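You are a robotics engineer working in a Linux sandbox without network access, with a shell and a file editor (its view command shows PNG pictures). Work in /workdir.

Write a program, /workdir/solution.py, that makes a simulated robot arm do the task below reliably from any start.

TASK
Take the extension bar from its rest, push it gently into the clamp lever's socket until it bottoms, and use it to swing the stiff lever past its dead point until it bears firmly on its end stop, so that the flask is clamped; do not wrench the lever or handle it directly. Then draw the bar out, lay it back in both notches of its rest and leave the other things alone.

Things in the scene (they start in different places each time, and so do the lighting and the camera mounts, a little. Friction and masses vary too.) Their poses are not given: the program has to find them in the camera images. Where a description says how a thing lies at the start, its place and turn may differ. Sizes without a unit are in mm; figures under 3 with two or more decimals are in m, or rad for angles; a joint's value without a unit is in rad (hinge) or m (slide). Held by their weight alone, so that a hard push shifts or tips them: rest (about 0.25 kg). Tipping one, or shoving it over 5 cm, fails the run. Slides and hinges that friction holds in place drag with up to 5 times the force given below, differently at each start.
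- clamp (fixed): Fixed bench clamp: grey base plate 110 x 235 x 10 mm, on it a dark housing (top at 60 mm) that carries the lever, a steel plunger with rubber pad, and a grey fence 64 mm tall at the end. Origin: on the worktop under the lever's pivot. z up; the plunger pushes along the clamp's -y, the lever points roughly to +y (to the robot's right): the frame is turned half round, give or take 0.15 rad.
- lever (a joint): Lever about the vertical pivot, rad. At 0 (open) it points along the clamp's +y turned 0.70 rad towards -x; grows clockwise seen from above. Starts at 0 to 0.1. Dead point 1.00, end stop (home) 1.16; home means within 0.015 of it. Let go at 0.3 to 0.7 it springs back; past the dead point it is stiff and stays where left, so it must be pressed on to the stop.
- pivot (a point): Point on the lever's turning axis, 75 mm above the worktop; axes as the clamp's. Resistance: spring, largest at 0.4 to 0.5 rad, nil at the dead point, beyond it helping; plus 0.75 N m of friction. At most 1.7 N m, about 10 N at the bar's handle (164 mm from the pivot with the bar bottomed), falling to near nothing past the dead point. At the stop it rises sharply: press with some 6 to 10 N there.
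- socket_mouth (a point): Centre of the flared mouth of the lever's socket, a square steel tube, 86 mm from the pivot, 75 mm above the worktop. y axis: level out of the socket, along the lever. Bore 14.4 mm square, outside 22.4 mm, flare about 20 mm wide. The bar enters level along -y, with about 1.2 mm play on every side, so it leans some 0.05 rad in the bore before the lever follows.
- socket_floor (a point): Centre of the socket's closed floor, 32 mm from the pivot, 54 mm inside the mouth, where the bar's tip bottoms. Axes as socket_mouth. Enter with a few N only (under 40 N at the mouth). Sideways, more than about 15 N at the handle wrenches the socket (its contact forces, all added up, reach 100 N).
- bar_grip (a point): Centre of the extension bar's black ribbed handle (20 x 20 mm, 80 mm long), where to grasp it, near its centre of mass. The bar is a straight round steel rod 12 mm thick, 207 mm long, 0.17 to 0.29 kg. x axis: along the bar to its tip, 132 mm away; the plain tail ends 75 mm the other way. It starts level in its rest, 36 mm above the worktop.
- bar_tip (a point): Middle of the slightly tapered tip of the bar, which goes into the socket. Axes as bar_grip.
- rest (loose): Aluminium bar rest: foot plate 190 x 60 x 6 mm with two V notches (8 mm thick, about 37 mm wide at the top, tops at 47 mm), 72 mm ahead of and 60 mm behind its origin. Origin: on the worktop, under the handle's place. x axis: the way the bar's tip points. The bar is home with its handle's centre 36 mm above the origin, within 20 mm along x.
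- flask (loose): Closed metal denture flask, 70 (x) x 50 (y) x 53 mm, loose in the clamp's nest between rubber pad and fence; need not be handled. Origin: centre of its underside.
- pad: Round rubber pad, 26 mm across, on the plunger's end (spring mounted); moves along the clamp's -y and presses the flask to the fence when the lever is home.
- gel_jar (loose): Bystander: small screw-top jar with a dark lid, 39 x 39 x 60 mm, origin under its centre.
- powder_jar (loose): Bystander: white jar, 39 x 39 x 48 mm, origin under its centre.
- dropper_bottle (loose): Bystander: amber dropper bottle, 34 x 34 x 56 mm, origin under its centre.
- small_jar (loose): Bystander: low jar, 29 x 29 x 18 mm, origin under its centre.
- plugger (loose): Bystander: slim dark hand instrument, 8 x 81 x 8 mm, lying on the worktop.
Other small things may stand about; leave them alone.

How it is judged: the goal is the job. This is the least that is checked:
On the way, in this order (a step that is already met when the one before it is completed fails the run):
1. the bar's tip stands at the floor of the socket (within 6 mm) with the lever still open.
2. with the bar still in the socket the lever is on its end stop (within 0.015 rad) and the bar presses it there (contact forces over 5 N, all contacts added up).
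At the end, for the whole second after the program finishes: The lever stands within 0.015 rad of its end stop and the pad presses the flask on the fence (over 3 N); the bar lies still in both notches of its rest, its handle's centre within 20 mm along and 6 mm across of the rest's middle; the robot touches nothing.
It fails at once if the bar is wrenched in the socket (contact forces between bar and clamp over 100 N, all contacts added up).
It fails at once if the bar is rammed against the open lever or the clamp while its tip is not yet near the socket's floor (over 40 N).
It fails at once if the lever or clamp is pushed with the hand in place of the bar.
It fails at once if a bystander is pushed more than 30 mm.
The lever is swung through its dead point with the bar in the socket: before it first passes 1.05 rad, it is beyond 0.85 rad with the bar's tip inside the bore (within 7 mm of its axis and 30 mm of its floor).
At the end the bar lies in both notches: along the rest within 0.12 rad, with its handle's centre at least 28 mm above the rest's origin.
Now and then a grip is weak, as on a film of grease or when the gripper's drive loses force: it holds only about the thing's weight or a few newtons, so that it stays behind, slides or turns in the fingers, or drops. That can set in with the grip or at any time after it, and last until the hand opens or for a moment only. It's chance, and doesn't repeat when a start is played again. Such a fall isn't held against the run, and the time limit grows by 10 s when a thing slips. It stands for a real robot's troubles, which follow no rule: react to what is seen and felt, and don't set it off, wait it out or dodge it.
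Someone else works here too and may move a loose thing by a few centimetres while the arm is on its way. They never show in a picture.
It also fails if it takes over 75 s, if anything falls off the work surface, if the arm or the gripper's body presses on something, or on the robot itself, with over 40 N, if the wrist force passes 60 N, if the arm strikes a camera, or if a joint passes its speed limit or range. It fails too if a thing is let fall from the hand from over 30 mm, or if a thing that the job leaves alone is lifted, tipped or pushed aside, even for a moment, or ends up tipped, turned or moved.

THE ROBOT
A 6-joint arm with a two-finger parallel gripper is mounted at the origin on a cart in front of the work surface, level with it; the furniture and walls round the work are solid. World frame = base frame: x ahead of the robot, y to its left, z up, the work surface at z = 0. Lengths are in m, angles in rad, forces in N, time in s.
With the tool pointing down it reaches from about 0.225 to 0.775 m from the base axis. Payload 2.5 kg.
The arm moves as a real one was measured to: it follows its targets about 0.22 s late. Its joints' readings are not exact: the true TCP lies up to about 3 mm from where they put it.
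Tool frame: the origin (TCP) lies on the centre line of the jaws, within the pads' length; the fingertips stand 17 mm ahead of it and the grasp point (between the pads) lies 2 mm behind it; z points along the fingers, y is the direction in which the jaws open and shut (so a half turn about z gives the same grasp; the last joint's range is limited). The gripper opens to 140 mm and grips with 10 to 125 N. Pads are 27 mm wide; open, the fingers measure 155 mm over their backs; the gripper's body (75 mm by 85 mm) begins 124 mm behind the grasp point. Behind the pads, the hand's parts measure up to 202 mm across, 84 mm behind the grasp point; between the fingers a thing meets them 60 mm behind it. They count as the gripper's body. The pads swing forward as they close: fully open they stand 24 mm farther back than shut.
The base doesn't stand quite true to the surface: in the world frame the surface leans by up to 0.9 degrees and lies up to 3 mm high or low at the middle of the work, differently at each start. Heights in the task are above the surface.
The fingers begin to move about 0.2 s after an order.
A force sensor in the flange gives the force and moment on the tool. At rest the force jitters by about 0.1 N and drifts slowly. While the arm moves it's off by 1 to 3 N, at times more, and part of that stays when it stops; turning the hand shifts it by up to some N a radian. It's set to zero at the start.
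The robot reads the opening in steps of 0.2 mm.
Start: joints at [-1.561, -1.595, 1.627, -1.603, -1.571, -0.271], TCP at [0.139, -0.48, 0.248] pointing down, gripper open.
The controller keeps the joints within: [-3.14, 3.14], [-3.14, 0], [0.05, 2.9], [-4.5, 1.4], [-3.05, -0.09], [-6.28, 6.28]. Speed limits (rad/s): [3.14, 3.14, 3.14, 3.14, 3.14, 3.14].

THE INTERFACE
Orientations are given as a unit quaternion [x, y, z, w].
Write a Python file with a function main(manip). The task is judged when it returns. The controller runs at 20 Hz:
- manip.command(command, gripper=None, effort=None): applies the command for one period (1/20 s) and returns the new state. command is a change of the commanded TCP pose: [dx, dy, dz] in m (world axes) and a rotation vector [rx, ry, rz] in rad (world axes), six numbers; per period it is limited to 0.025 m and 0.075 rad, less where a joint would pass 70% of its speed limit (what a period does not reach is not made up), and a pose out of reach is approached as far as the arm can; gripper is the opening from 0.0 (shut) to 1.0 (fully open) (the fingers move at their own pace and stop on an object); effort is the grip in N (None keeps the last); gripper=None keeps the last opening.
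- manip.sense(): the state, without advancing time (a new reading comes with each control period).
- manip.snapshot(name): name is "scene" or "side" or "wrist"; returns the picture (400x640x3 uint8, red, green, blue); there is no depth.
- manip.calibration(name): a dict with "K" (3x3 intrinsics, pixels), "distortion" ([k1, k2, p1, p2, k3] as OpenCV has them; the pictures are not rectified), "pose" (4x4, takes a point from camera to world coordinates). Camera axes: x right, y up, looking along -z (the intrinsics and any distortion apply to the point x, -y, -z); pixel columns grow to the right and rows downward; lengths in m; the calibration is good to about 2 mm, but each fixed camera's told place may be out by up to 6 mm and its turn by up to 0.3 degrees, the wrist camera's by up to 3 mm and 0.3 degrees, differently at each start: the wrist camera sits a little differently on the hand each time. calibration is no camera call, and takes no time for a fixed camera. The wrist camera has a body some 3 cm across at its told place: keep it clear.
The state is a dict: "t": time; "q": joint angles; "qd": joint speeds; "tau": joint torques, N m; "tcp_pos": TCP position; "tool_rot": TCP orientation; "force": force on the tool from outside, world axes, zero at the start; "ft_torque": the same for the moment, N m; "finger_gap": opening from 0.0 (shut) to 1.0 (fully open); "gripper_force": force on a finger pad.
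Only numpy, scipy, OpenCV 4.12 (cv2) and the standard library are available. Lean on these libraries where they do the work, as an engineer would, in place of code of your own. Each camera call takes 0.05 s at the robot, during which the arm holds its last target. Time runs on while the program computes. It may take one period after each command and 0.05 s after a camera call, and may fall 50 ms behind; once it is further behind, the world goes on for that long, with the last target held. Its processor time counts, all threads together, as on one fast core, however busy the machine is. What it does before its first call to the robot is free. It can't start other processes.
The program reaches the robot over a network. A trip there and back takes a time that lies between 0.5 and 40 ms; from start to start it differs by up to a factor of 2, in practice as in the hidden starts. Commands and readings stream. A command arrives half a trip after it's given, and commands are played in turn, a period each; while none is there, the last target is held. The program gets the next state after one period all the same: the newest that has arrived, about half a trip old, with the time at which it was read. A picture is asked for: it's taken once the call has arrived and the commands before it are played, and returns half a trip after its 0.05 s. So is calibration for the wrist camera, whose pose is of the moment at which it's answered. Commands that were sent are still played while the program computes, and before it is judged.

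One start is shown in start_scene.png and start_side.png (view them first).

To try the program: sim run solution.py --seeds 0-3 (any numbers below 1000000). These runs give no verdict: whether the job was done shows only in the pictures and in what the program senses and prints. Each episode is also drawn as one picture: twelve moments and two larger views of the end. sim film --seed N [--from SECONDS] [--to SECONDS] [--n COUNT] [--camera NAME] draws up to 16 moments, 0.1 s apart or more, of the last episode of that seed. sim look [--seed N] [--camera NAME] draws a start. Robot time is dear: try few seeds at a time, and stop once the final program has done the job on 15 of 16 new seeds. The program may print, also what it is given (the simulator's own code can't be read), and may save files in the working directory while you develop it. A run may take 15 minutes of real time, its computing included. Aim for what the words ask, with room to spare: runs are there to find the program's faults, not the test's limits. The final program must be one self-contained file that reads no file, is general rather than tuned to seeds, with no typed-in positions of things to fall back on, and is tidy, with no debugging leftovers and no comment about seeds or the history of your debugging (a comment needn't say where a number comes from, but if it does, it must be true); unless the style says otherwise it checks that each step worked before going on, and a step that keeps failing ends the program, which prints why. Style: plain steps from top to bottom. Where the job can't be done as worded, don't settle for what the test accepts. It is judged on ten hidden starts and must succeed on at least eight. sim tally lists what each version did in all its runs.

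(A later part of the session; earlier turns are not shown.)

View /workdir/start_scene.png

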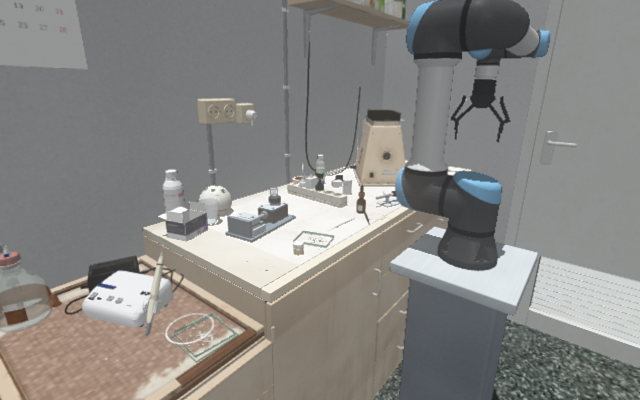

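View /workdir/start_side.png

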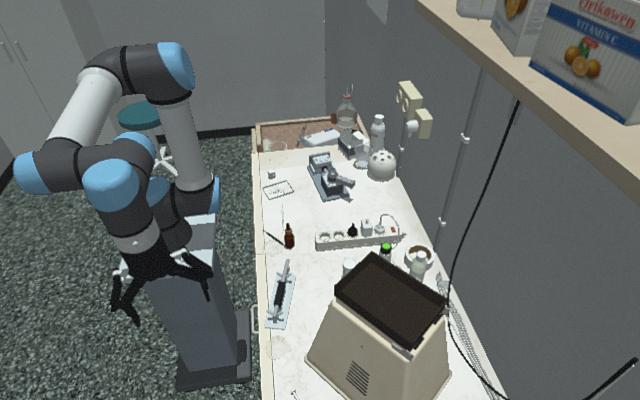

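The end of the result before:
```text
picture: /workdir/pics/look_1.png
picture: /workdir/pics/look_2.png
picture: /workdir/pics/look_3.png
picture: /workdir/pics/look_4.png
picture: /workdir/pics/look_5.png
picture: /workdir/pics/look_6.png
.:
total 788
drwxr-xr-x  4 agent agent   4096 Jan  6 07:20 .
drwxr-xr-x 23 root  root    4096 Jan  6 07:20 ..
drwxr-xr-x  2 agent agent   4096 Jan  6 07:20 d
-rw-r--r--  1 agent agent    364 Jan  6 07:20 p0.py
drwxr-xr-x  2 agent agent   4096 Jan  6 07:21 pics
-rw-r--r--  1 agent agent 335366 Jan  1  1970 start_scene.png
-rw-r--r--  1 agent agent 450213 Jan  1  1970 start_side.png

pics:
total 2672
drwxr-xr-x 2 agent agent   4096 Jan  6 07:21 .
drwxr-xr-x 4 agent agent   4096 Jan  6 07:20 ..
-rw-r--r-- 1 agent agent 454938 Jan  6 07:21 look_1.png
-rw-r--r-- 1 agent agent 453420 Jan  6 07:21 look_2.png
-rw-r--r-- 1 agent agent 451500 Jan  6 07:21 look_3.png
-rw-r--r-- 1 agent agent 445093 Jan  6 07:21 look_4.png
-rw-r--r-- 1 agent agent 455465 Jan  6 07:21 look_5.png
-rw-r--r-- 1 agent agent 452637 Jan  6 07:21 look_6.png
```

```bash
cd /workdir; python3 -c "
import cv2,numpy as np
ims=[cv2.resize(cv2.imread(f'pics/look_{i}.png')[110:380,210:480],None,fx=2.4,fy=2.4,interpolation=cv2.INTER_CUBIC) for i in range(1,7)]
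cv2.imwrite('d/m.png',np.vstack([np.hstack(ims[:3]),np.hstack(ims[3:])]))"
```

View /workdir/d/m.png

View /workdir/d/s_50858_wrist.png

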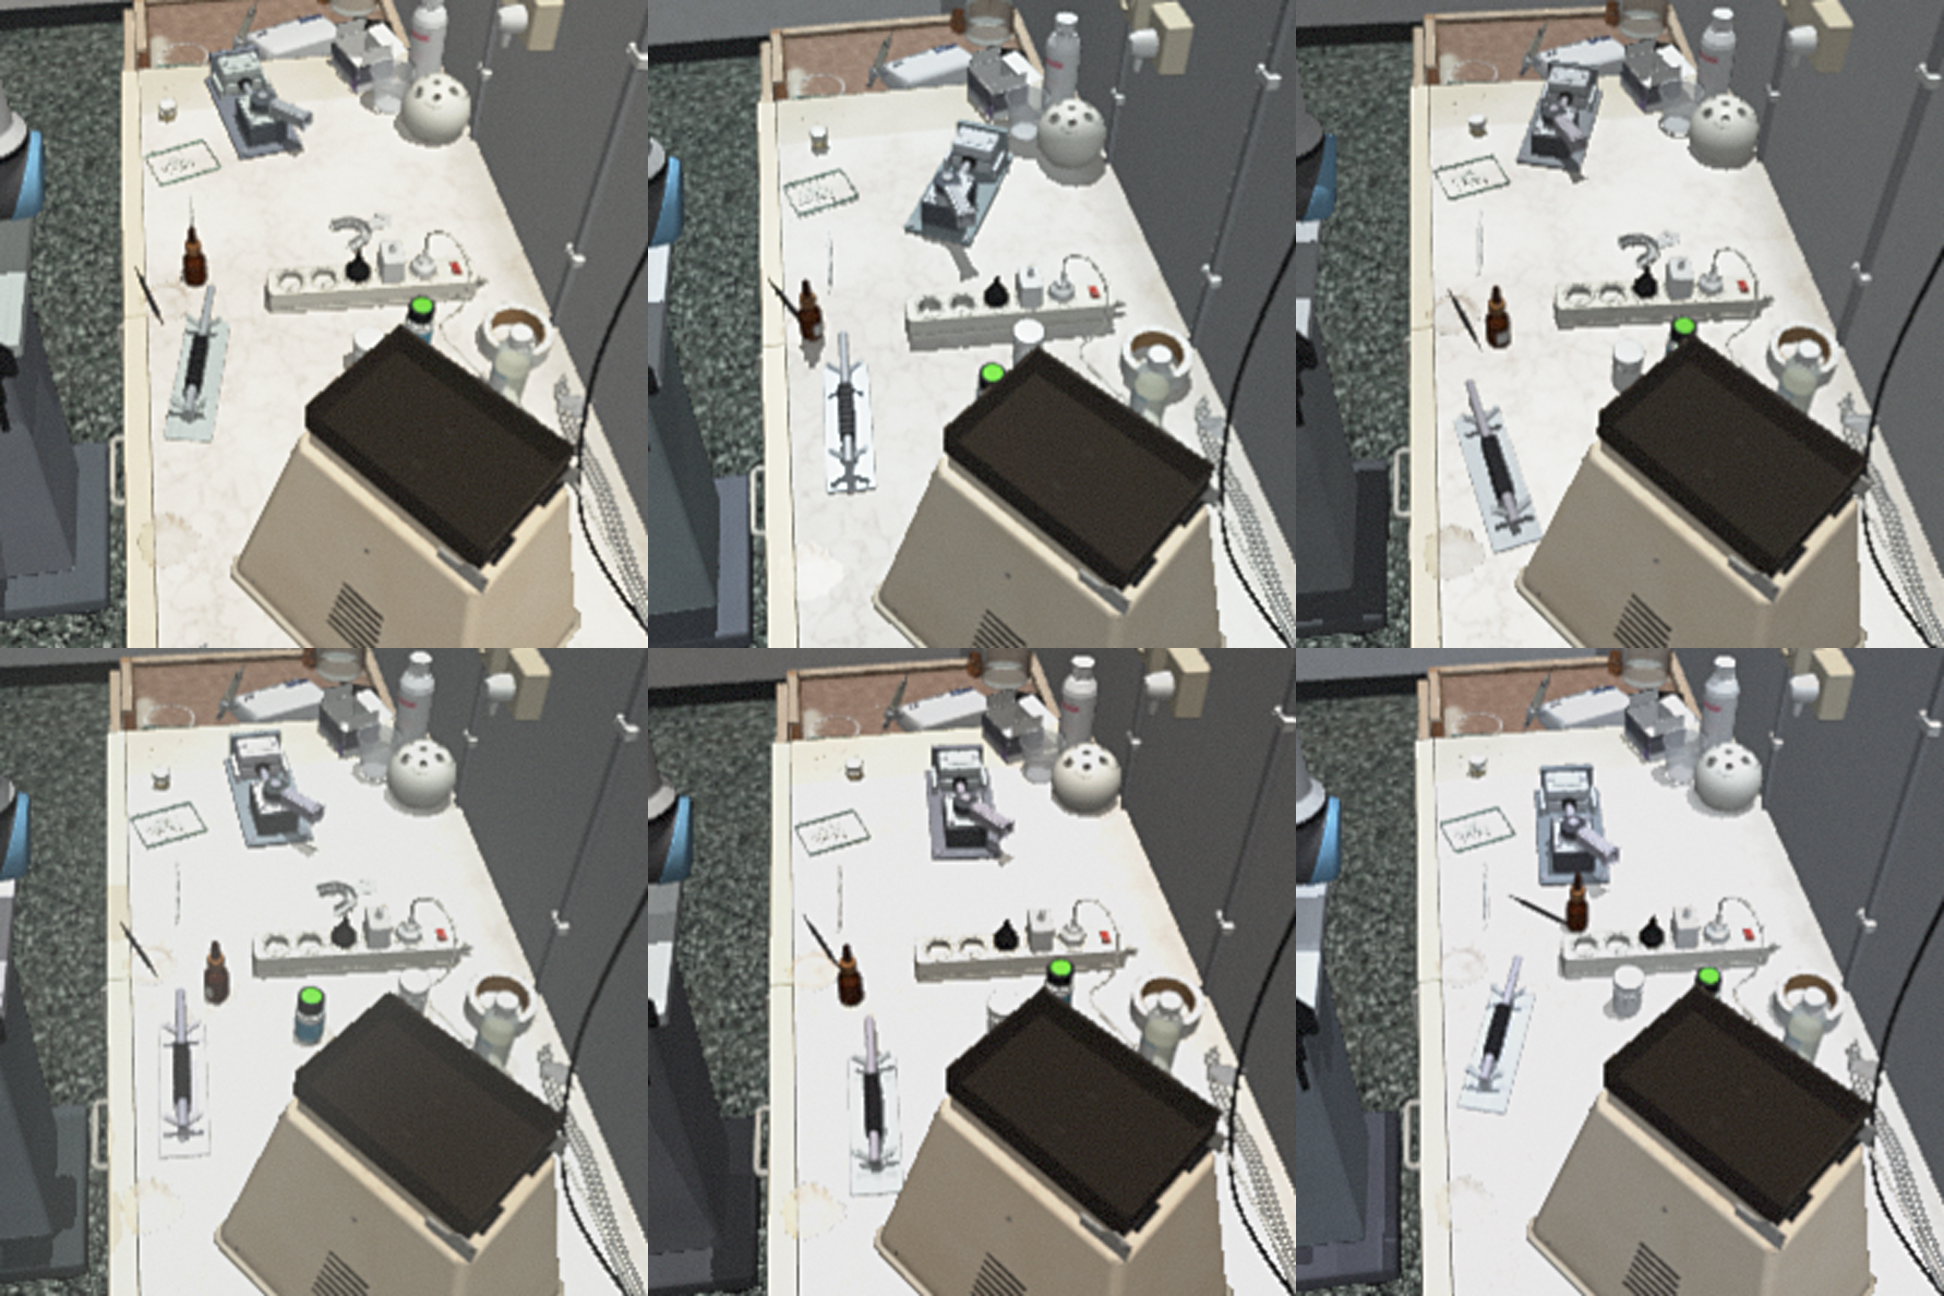

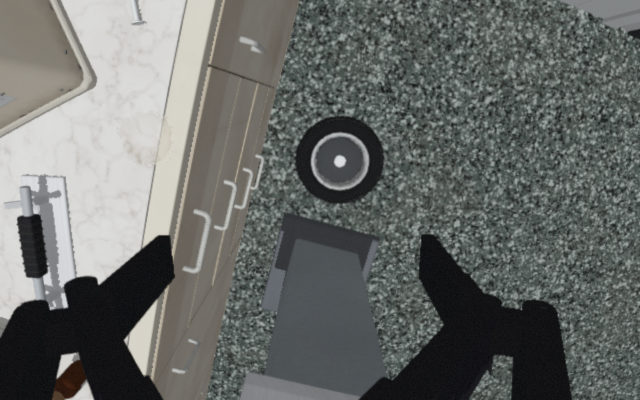

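```bash
cd /workdir; cat > lib0.py <<'E'
import numpy as np, cv2, time, pickle
from scipy.spatial.transform import Rotation as Rot
np.set_printoptions(precision=4,suppress=True,linewidth=150)
def down(yaw): return Rot.from_euler('z',yaw)*Rot.from_euler('x',np.pi)
class Arm:
    def __init__(s,m):
        s.m=m; s.s=m.sense(); s.p=s.s['tcp_pos'].copy(); s.r=Rot.from_quat(s.s['tool_rot']); s.shots=[]
    def step(s,p,r,g=None,e=None):
        s.s=s.m.command(np.r_[p-s.p,(r*s.r.inv()).as_rotvec()],g,e); s.p=np.array(p); s.r=r
    def move(s,p,r,v=.25,g=None):
        p=np.array(p,float);p0=s.p.copy();r0=s.r;rv=(r*r0.inv()).as_rotvec()
        T=1.6*max(np.linalg.norm(p-p0)/v,np.linalg.norm(rv)/1.2,.3);n=int(T*20)+1
        for i in range(1,n+1):
            u=.5-.5*np.cos(np.pi*i/n); s.step(p0+u*(p-p0),Rot.from_rotvec(u*rv)*r0,g)
    def wait(s,n,g=None,e=None):
        for i in range(n): s.step(s.p,s.r,g,e)
    def shot(s,name='wrist'):
        im=s.m.snapshot(name); c=s.m.calibration(name); s.shots.append(dict(name=name,im=im,cal=c,st=s.m.sense()))
        return im,c
E
cat lib0.py > p1.py; cat >> p1.py <<'E'
def main(m):
    a=Arm(m)
    a.shot('scene');a.shot('side');a.shot()
    a.move([.28,-.36,.28],down(0.2),g=.4)
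    for p,y in [([.38,-.3,.22],90),([.38,-.3,.10],90),([.33,-.3,.12],90),([.45,-.1,.25],90),([.53,.15,.25],90),([.53,.17,.16],90),([.60,.12,.16],130),([.52,.08,.16],130),([.64,.17,.16],130)]:
        a.move(p,down(np.radians(y)));a.wait(10);im,c=a.shot()
        R=Rot.from_quat(a.s['tool_rot'])
        print(a.s['t'],a.s['tcp_pos']-a.p,(R*a.r.inv()).as_rotvec(),R.inv().apply(c['pose'][:3,3]-a.s['tcp_pos']),a.s['force'],a.s['ft_torque'],a.s['q'])
    a.shot('scene');a.shot('side')
    pickle.dump(a.shots,open(f"d/p1_{int(time.time())%100000}.pkl","wb"))
E
sim run p1.py --seeds 2-5; ls d
```

```text
seed 2: ran (18.34 s)
  peaks (forces smoothed over 0.04 s; joint_speed as a share of its limit): {'wrist_N': 1.02, 'joint_speed': 0.38}
  printed:
    4.5167 [-0.0001 -0.      0.    ] [ 0.      0.     -0.0009] [ 0.0824  0.0166 -0.2073] [-3.2932  2.4052  0.634 ] [-0.0246 -0.046   0.0317] [-0.9489 -1.629   1.7322 -1.674  -1.5708 -2.5187]
    5.875 [-0.     -0.      0.0003] [ 0.0001  0.     -0.    ] [ 0.0824  0.0167 -0.2072] [-3.71    2.1778  0.8075] [-0.0161 -0.0354  0.0269] [-0.9487 -1.5526  1.9751 -1.9931 -1.5708 -2.5195]
    6.9333 [ 0.0003 -0.     -0.0001] [-0.0001 -0.0001 -0.    ] [ 0.0824  0.0165 -0.2073] [-3.0333  2.3235  0.0713] [-0.0165 -0.017   0.0259] [-1.0424 -1.667   2.0302 -1.9341 -1.5708 -2.6131]
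    9.2333 [-0.0001 -0.0001 -0.0001] [ 0. -0.  0.] [ 0.0824  0.0167 -0.2074] [-3.8744  1.8762 -0.2384] [-0.0133 -0.0285  0.0203] [-0.514  -1.6908  1.7117 -1.5917 -1.5708 -2.0848]
    11.4917 [-0.0001 -0.0002 -0.    ] [0. 0. 0.] [ 0.0825  0.0167 -0.2073] [-4.1632  1.7792  0.1   ] [-0.0081 -0.0418  0.0197] [ 0.0297 -1.4712  1.4942 -1.5938 -1.5708 -1.5411]
    12.65 [-0.     -0.0001  0.0004] [-0.      0.0001  0.    ] [ 0.0824  0.0166 -0.2072] [-3.904   1.9316  0.2108] [-0.0145 -0.0273  0.0233] [ 0.0671 -1.4285  1.677  -1.8192 -1.5708 -1.5037]
    14.1583 [-0.0002  0.0001 -0.    ] [-0.      0.     -0.0017] [ 0.0823  0.0166 -0.2073] [-4.172   1.2257 -0.0379] [-0.0085 -0.0344  0.0581] [-0.0232 -1.2984  1.5183 -1.7906 -1.5708 -2.2904]
    15.3167 [0.0004 0.0002 0.    ] [-0. -0. -0.] [ 0.0824  0.0165 -0.2073] [-4.2074  1.22    0.1364] [-0.0173 -0.0251  0.0543] [-0.1045 -1.4998  1.7578 -1.8288 -1.5708 -2.3734]
    16.875 [-0.0002 -0.0002 -0.    ] [0. 0. 0.] [ 0.0824  0.0168 -0.2073] [-4.8449  0.2474 -0.0844] [-0.0003 -0.0489  0.0428] [ 0.0556 -1.1789  1.3557 -1.7475 -1.5708 -2.2134]
seed 3: ran (18.31 s)
  peaks (forces smoothed over 0.04 s; joint_speed as a share of its limit): {'wrist_N': 1.03, 'joint_speed': 0.38}
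  printed:
    4.5083 [-0.0001 -0.      0.    ] [ 0.      0.     -0.0009] [ 0.0824  0.0166 -0.2073] [-3.7501 -2.9006  0.1898] [-0.041   0.0401  0.0216] [-0.9489 -1.629   1.7322 -1.674  -1.5708 -2.5188]
    5.8667 [-0.      0.      0.0003] [ 0.0001  0.0001 -0.    ] [ 0.0824  0.0166 -0.2072] [-2.365  -2.5311 -0.1319] [-0.0326  0.0242  0.0153] [-0.9487 -1.5526  1.9751 -1.9931 -1.5708 -2.5195]
    6.9167 [ 0.0003 -0.     -0.0001] [-0.0001 -0.     -0.    ] [ 0.0824  0.0165 -0.2074] [-2.7221 -2.5261 -0.7422] [-0.0401  0.0345  0.0203] [-1.0424 -1.6669  2.0302 -1.9341 -1.5708 -2.6131]
    9.225 [-0.0001 -0.0001 -0.0001] [-0. -0.  0.] [ 0.0824  0.0167 -0.2073] [-3.0284 -2.618  -0.8715] [-0.0345  0.0391  0.0266] [-0.514  -1.6908  1.7117 -1.5917 -1.5708 -2.0848]
    11.4833 [-0.0001 -0.0002 -0.    ] [0. 0. 0.] [ 0.0824  0.0167 -0.2073] [-3.6108 -2.9462 -1.0663] [-0.04    0.039   0.0169] [ 0.0297 -1.4712  1.4942 -1.5938 -1.5708 -1.5411]
    12.6333 [ 0.     -0.0001  0.0004] [0.     0.0001 0.    ] [ 0.0824  0.0166 -0.2071] [-2.9174 -2.2564 -0.6483] [-0.0277  0.041   0.0183] [ 0.0671 -1.4285  1.677  -1.8192 -1.5708 -1.5037]
    14.1417 [-0.0002  0.0001 -0.    ] [-0.      0.     -0.0017] [ 0.0823  0.0166 -0.2073] [-2.4626 -2.8783 -0.6399] [-0.0366  0.0257  0.0255] [-0.0232 -1.2984  1.5183 -1.7906 -1.5708 -2.2904]
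    15.2917 [0.0004 0.0002 0.    ] [-0. -0. -0.] [ 0.0824  0.0165 -0.2073] [-1.5531 -3.3686  0.0243] [-0.0439  0.0247  0.0274] [-0.1045 -1.4998  1.7578 -1.8288 -1.5708 -2.3734]
    16.85 [-0.0002 -0.0002 -0.    ] [-0.  0.  0.] [ 0.0824  0.0168 -0.2073] [-2.6668 -3.724  -0.9764] [-0.0501  0.0238  0.0348] [ 0.0556 -1.1789  1.3557 -1.7475 -1.5708 -2.2134]
seed 4: ran (18.32 s)
  peaks (forces smoothed over 0.04 s; joint_speed as a share of its limit): {'wrist_N': 1.0, 'joint_speed': 0.38}
  printed:
    4.5083 [-0.0001 -0.      0.    ] [ 0.      0.     -0.0009] [ 0.0824  0.0166 -0.2073] [ 8.7253  3.9462 -0.0212] [ 0.1139 -0.272   0.1032] [-0.9489 -1.629   1.7322 -1.674  -1.5708 -2.5188]
    5.8667 [-0.     -0.      0.0003] [0.0001 0.0001 0.    ] [ 0.0824  0.0166 -0.2072] [ 8.806   4.2749 -0.0665] [ 0.1385 -0.2713  0.1155] [-0.9487 -1.5526  1.9751 -1.9931 -1.5708 -2.5195]
    6.925 [ 0.0003 -0.     -0.0001] [-0.0001 -0.0001 -0.    ] [ 0.0824  0.0165 -0.2073] [ 9.564   4.0583 -0.0349] [ 0.1196 -0.2903  0.1176] [-1.0424 -1.667   2.0302 -1.9341 -1.5708 -2.6131]
    9.225 [-0.0001 -0.0001 -0.0001] [-0. -0.  0.] [ 0.0824  0.0167 -0.2073] [8.7661 3.8558 0.5294] [ 0.135  -0.2669  0.1082] [-0.514  -1.6908  1.7117 -1.5917 -1.5708 -2.0848]
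    11.4833 [-0.0001 -0.0002 -0.    ] [0. 0. 0.] [ 0.0824  0.0167 -0.2073] [8.4239 4.5567 0.048 ] [ 0.1315 -0.254   0.11  ] [ 0.0297 -1.4712  1.4942 -1.5938 -1.5708 -1.5411]
    12.6333 [-0.     -0.0001  0.0004] [0.     0.0001 0.    ] [ 0.0824  0.0166 -0.2071] [8.6418 4.4523 0.3576] [ 0.1377 -0.2655  0.1083] [ 0.0671 -1.4285  1.677  -1.8192 -1.5708 -1.5037]
    14.1417 [-0.0002  0.0001 -0.    ] [-0.      0.     -0.0017] [ 0.0823  0.0166 -0.2073] [6.6595 6.9845 0.3219] [ 0.2107 -0.207   0.1005] [-0.0232 -1.2984  1.5183 -1.7906 -1.5708 -2.2904]
    15.3 [0.0004 0.0002 0.    ] [-0. -0. -0.] [ 0.0824  0.0165 -0.2073] [ 7.2429  7.103  -0.5562] [ 0.2091 -0.209   0.0952] [-0.1045 -1.4998  1.7578 -1.8288 -1.5708 -2.3734]
    16.85 [-0.0002 -0.0002 -0.    ] [0. 0. 0.] [ 0.0824  0.0168 -0.2073] [6.4139 6.2459 0.0054] [ 0.207  -0.1899  0.1025] [ 0.0556 -1.1789  1.3557 -1.7475 -1.5708 -2.2134]
seed 5: ran (18.31 s)
  peaks (forces smoothed over 0.04 s; joint_speed as a share of its limit): {'wrist_N': 1.01, 'joint_speed': 0.38}
  printed:
    4.5083 [-0.0001 -0.      0.    ] [ 0.      0.     -0.0009] [ 0.0824  0.0166 -0.2073] [ 1.2117 -7.4     0.5238] [-0.4704 -0.072   0.2817] [-0.9489 -1.629   1.7322 -1.674  -1.5708 -2.5187]
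    5.8667 [-0.      0.      0.0003] [ 0.0001  0.0001 -0.    ] [ 0.0824  0.0167 -0.2072] [ 1.8046 -7.8031  0.6159] [-0.4808 -0.0895  0.294 ] [-0.9487 -1.5526  1.9751 -1.9931 -1.5708 -2.5195]
    6.9167 [ 0.0003 -0.     -0.0001] [-0.0001 -0.0001 -0.    ] [ 0.0824  0.0165 -0.2074] [ 1.9985 -7.6547 -0.3818] [-0.4716 -0.1338  0.3013] [-1.0424 -1.667   2.0302 -1.9341 -1.5708 -2.6131]
    9.225 [-0.0001 -0.0001 -0.0001] [-0. -0.  0.] [ 0.0824  0.0167 -0.2073] [ 1.735  -7.122  -0.0812] [-0.4584 -0.0938  0.2894] [-0.514  -1.6908  1.7117 -1.5917 -1.5708 -2.0848]
    11.4833 [-0.0001 -0.0002 -0.    ] [0. 0. 0.] [ 0.0824  0.0167 -0.2073] [ 1.6427 -7.6217 -0.2404] [-0.4536 -0.1079  0.2992] [ 0.0297 -1.4712  1.4942 -1.5938 -1.5708 -1.5411]
    12.6333 [-0.     -0.0001  0.0004] [-0.      0.0001  0.    ] [ 0.0824  0.0166 -0.2071] [ 1.4278 -7.7092  0.6366] [-0.4894 -0.0603  0.2898] [ 0.0671 -1.4285  1.677  -1.8192 -1.5708 -1.5037]
    14.1417 [-0.0002  0.0001 -0.    ] [-0.      0.     -0.0017] [ 0.0823  0.0166 -0.2073] [ 3.3297 -6.3194  0.4513] [-0.4131 -0.2187  0.2068] [-0.0232 -1.2984  1.5183 -1.7906 -1.5708 -2.2904]
    15.2917 [0.0004 0.0002 0.    ] [-0. -0. -0.] [ 0.0824  0.0165 -0.2073] [ 3.5165 -6.3088  0.0149] [-0.3728 -0.2326  0.2229] [-0.1045 -1.4998  1.7578 -1.8288 -1.5708 -2.3733]
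    16.85 [-0.0002 -0.0002 -0.    ] [0. 0. 0.] [ 0.0824  0.0168 -0.2073] [ 3.3035 -6.8438  0.418 ] [-0.4335 -0.1946  0.2027] [ 0.0556 -1.1789  1.3557 -1.7475 -1.5708 -2.2134]
seed 2 drawn, picture: /workdir/pics/film_6_2.png
seed 3 drawn, picture: /workdir/pics/film_6_3.png
seed 4 drawn, picture: /workdir/pics/film_6_4.png
seed 5 drawn, picture: /workdir/pics/film_6_5.png
4 run
m.png
p1_20234.pkl
p1_20241.pkl
p1_20247.pkl
s_50858_scene.png
s_50858_side.png
s_50858_wrist.png
s_50915_scene.png
s_50915_side.png
s_50915_wrist.png
```

```bash
cd /workdir; python3 -c "
import cv2,numpy as np,pickle,glob
for k,f in enumerate(sorted(glob.glob('d/p1_*.pkl'))):
    S=pickle.load(open(f,'rb'))
    ims=[s['im'][:,:,::-1] for s in S[3:12]]
    cv2.imwrite(f'd/m{k}.png',np.vstack([np.hstack(ims[i:i+3]) for i in (0,3,6)]))"
```

View /workdir/d/m0.png

View /workdir/d/m1.png

View /workdir/d/m2.png

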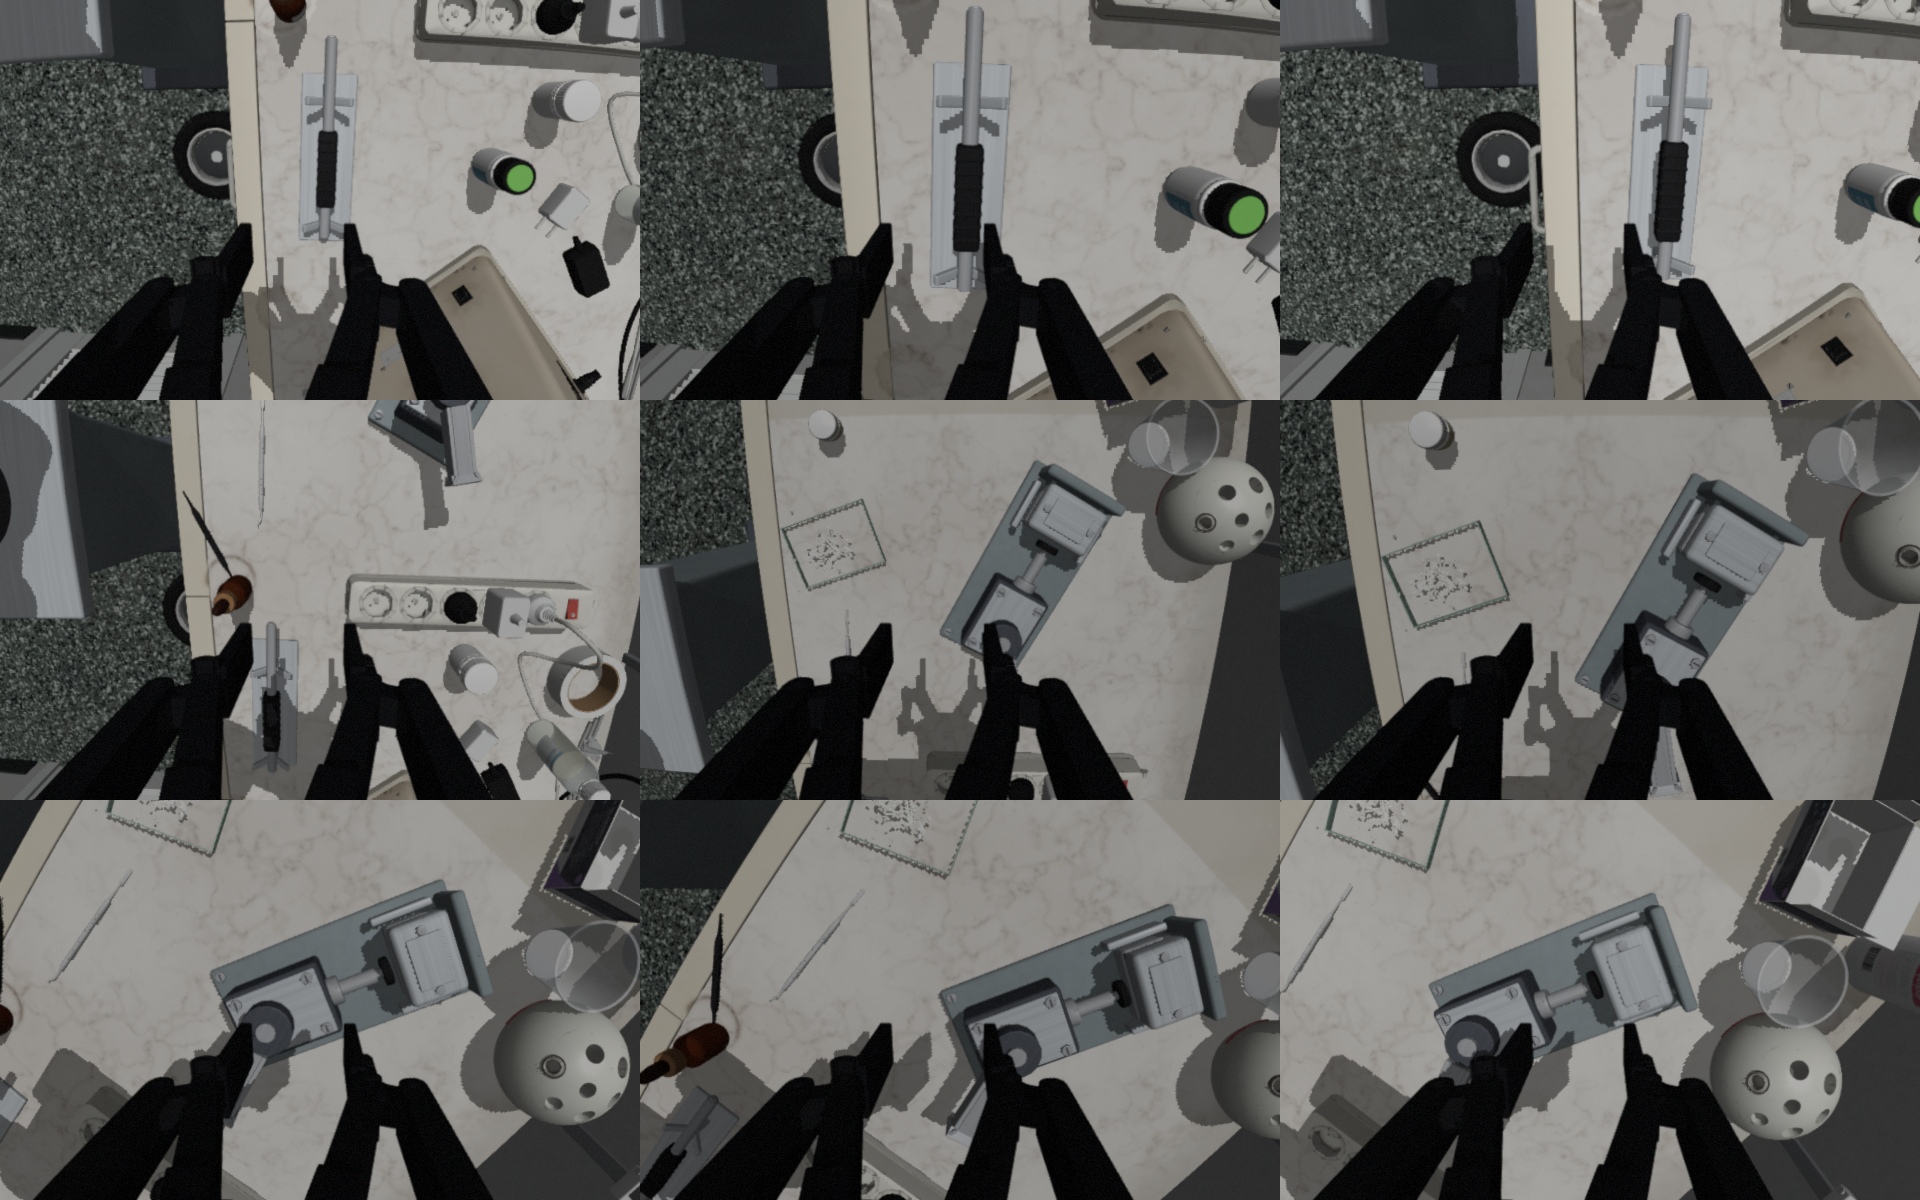

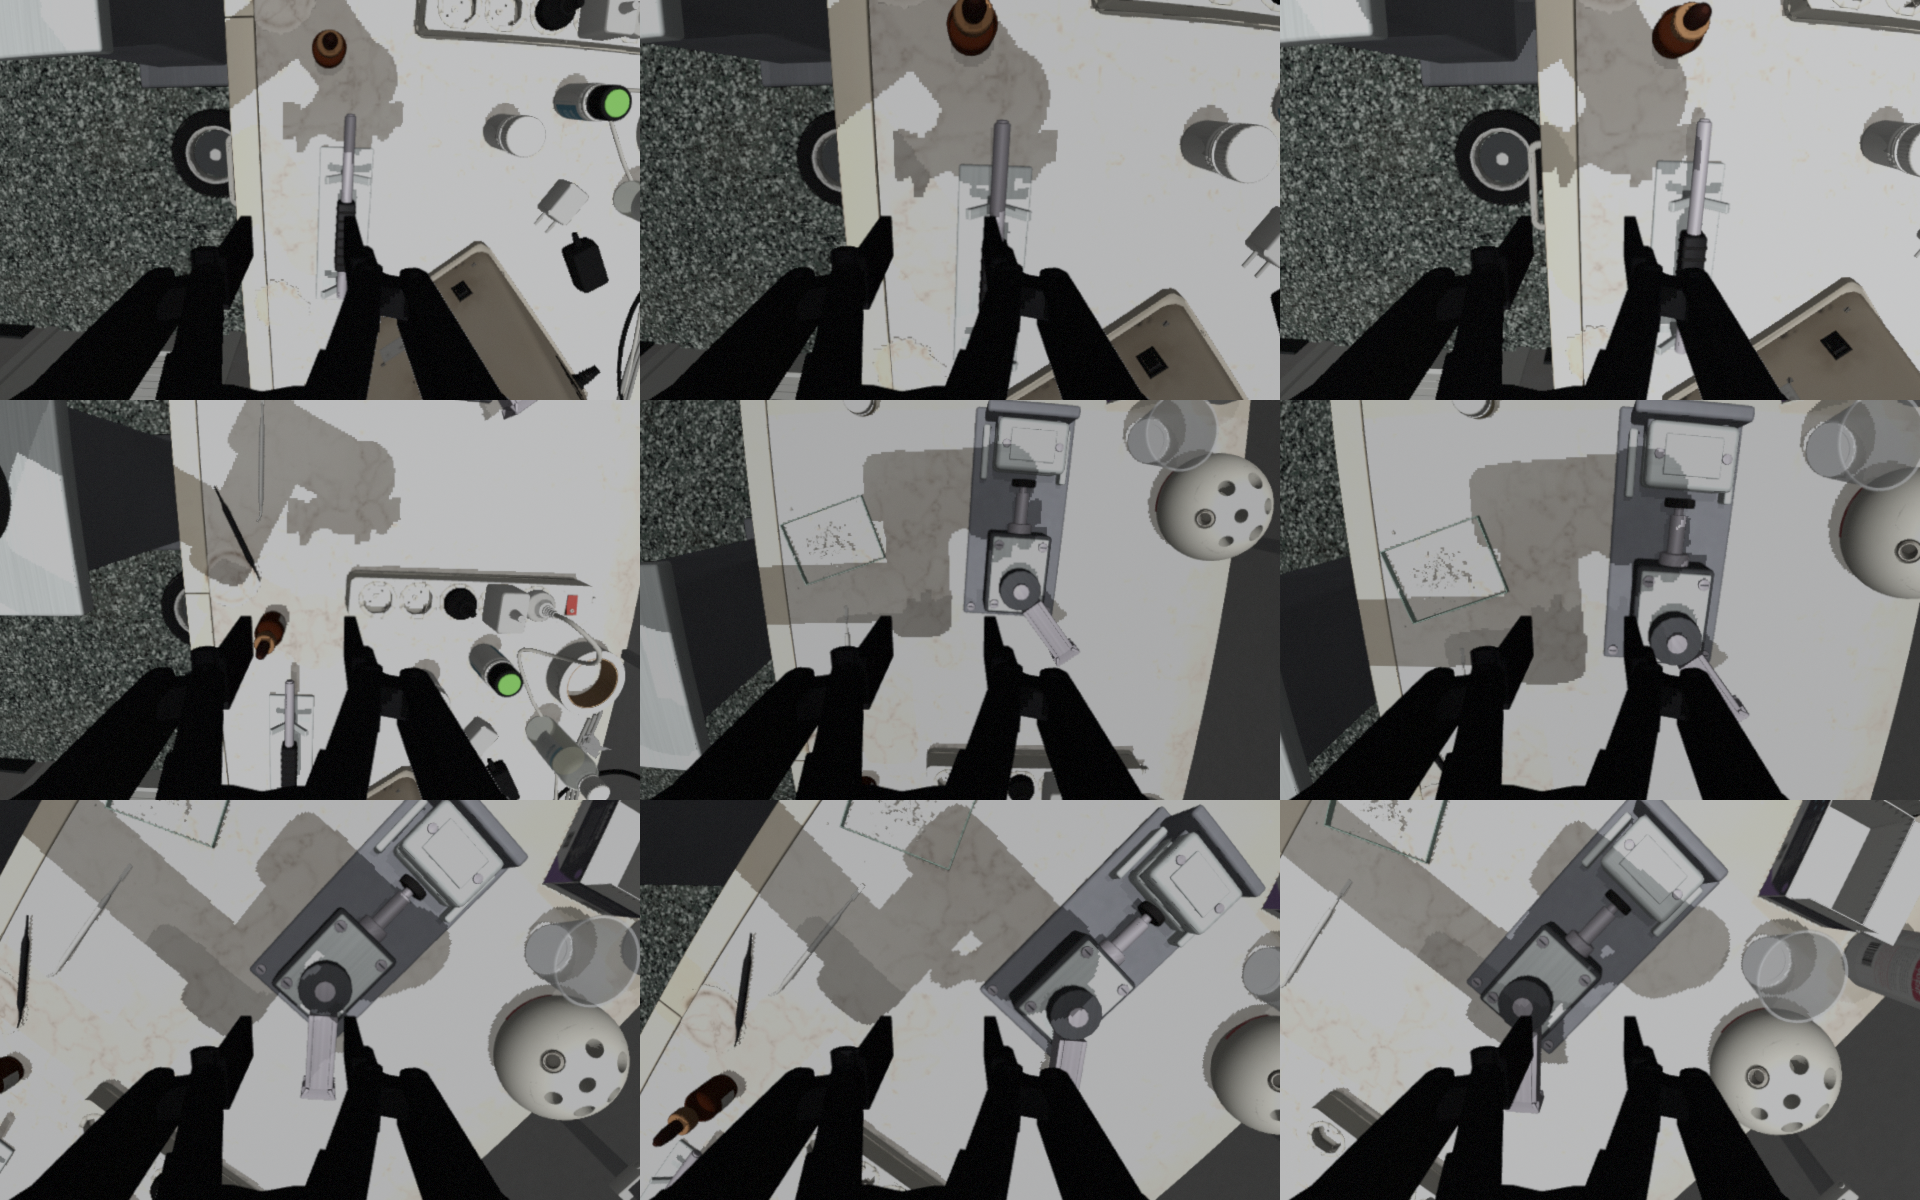

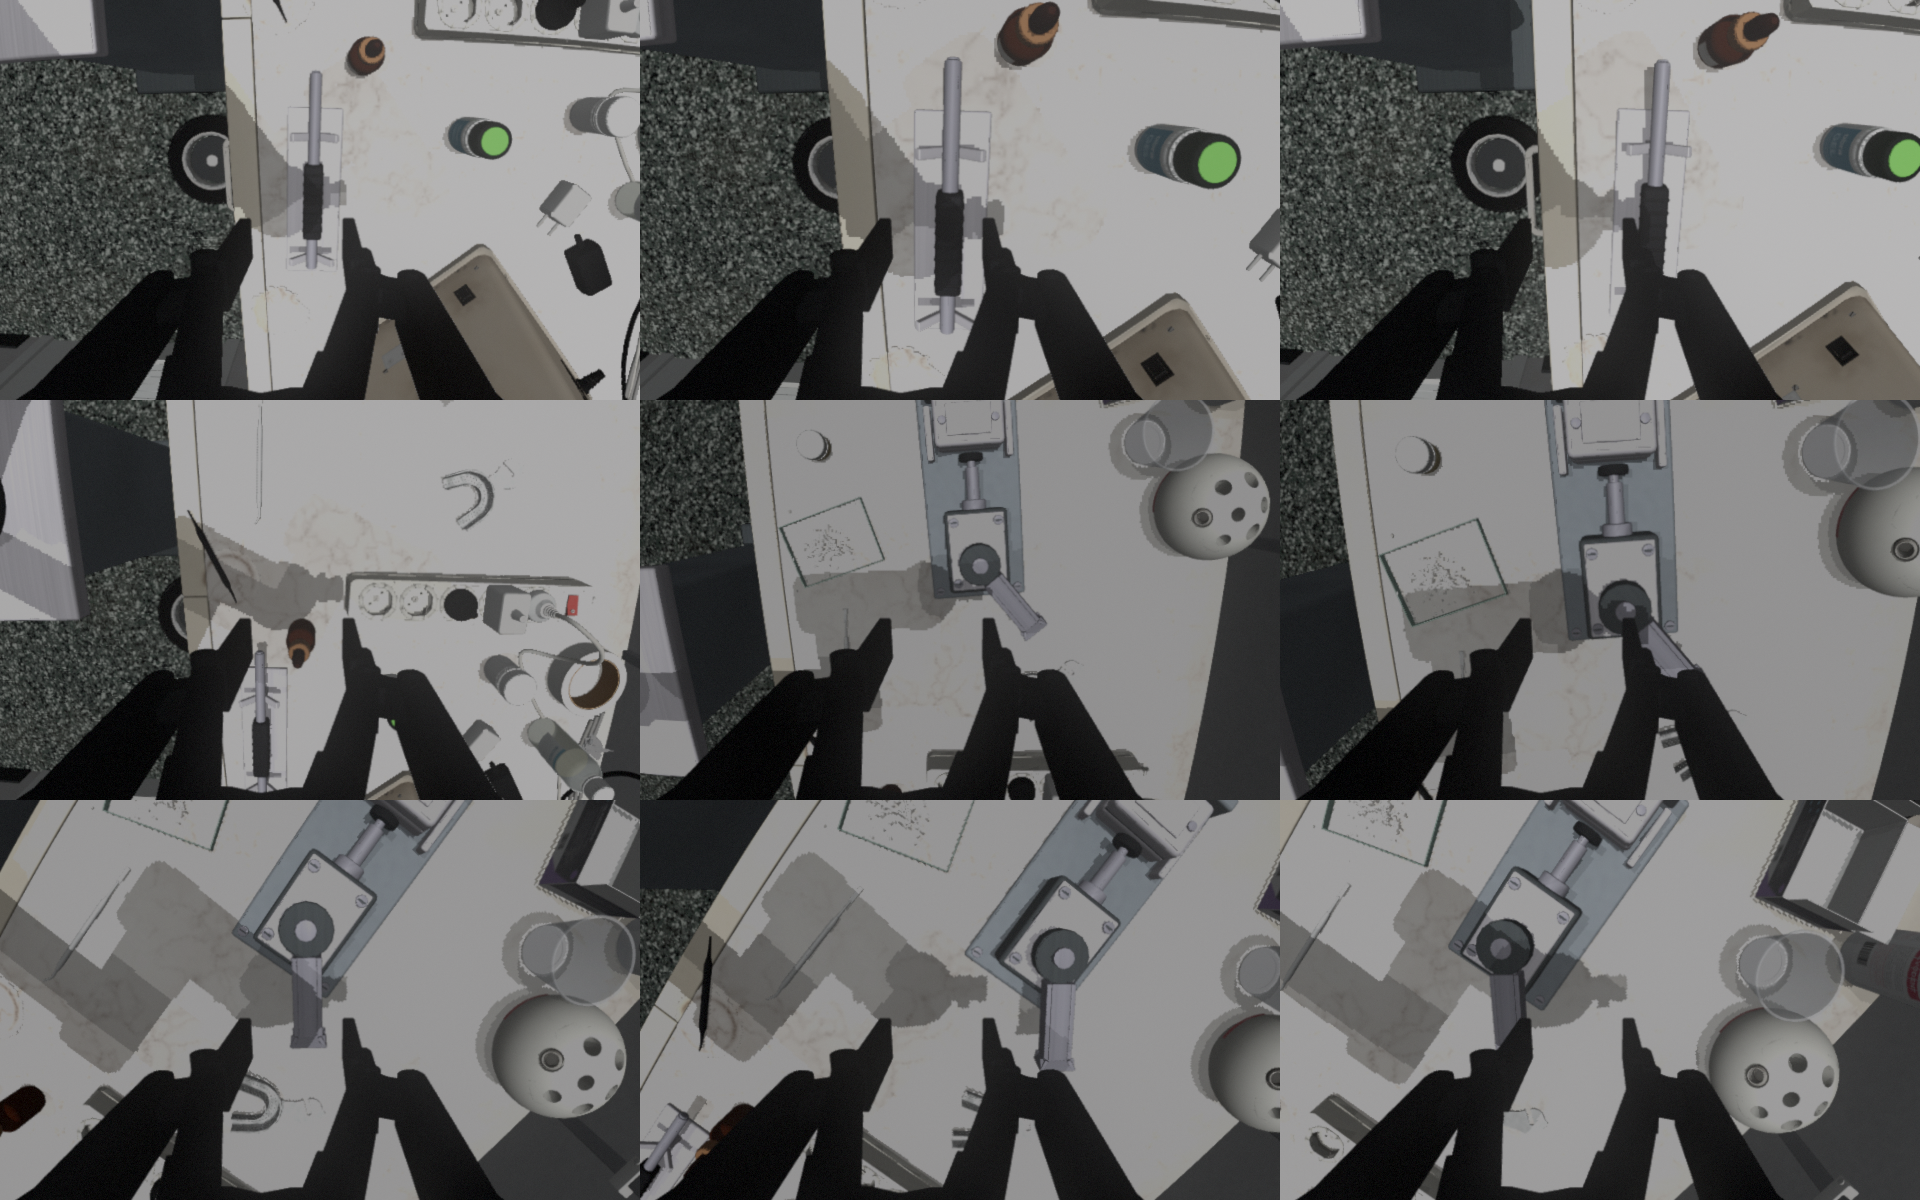

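```bash
cd /workdir; cat > vt.py <<'E'
import numpy as np, cv2, pickle, glob
np.set_printoptions(precision=4,suppress=True,linewidth=150)
def proj(c,P):
    P=np.asarray(P,float); sh=P.shape[:-1]; P=P.reshape(-1,3)
    q=(P-c['pose'][:3,3])@c['pose'][:3,:3]*[1,-1,-1]
    x=q[:,:2]/q[:,2:]; r2=(x**2).sum(1,keepdims=True); x=x*(1+c['distortion'][0]*np.minimum(r2,2))
    return (x*c['K'][0,0]+c['K'][:2,2]).reshape(*sh,2)
def ray(c,uv):
    x=cv2.undistortPoints(np.array(uv,float).reshape(-1,1,2),c['K'],c['distortion']).reshape(-1,2)
    return np.c_[x[:,0],-x[:,1],-np.ones(len(x))]@c['pose'][:3,:3].T
def onz(c,uv,z):
    d=ray(c,uv);o=c['pose'][:3,3];return o+d*((z-o[2])/d[:,2:])
def tri(obs):
    A=np.zeros((3,3));b=np.zeros(3)
    for c,uv in obs:
        d=ray(c,uv)[0];d/=np.linalg.norm(d);M=np.eye(3)-np.outer(d,d);A+=M;b+=M@c['pose'][:3,3]
    return np.linalg.solve(A,b)
def ortho(s,cen,yaw,w,h,res):
    u=(np.arange(int(w/res))*res-w/2);v=-(np.arange(int(h/res))*res-h/2)
    U,V=np.meshgrid(u,v);c,si=np.cos(yaw),np.sin(yaw)
    P=np.stack([cen[0]+c*U-si*V,cen[1]+si*U+c*V,np.full_like(U,cen[2])],-1)
    uv=proj(s['cal'],P).astype(np.float32)
    return cv2.remap(s['im'],uv[...,0],uv[...,1],cv2.INTER_CUBIC)
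def load(f): return pickle.load(open(f,'rb'))
E
python3 -c "
from vt import *
F=sorted(glob.glob('d/p1_*.pkl'))
S=load(F[2]);S1=load(F[1])
def cr(s,x,y,w,h,k): return cv2.convertScaleAbs(cv2.resize(s['im'][y:y+h,x:x+w,::-1],None,fx=k,fy=k,interpolation=cv2.INTER_CUBIC),alpha=1.4)
cv2.imwrite('d/m.png',np.hstack([cr(S[9],235,40,150,220,4),cr(S[10],345,60,150,220,4),cr(S1[9],250,90,150,220,4)]))
S0=load(F[0])
cv2.imwrite('d/m0.png',np.hstack([cr(S0[4],270,0,120,340,3.5),cr(S[4],250,20,120,340,3.5),cr(S[5],320,20,120,340,3.5),cr(S0[5],330,0,120,340,3.5)]))
"
```

View /workdir/d/m.png

View /workdir/d/m0.png

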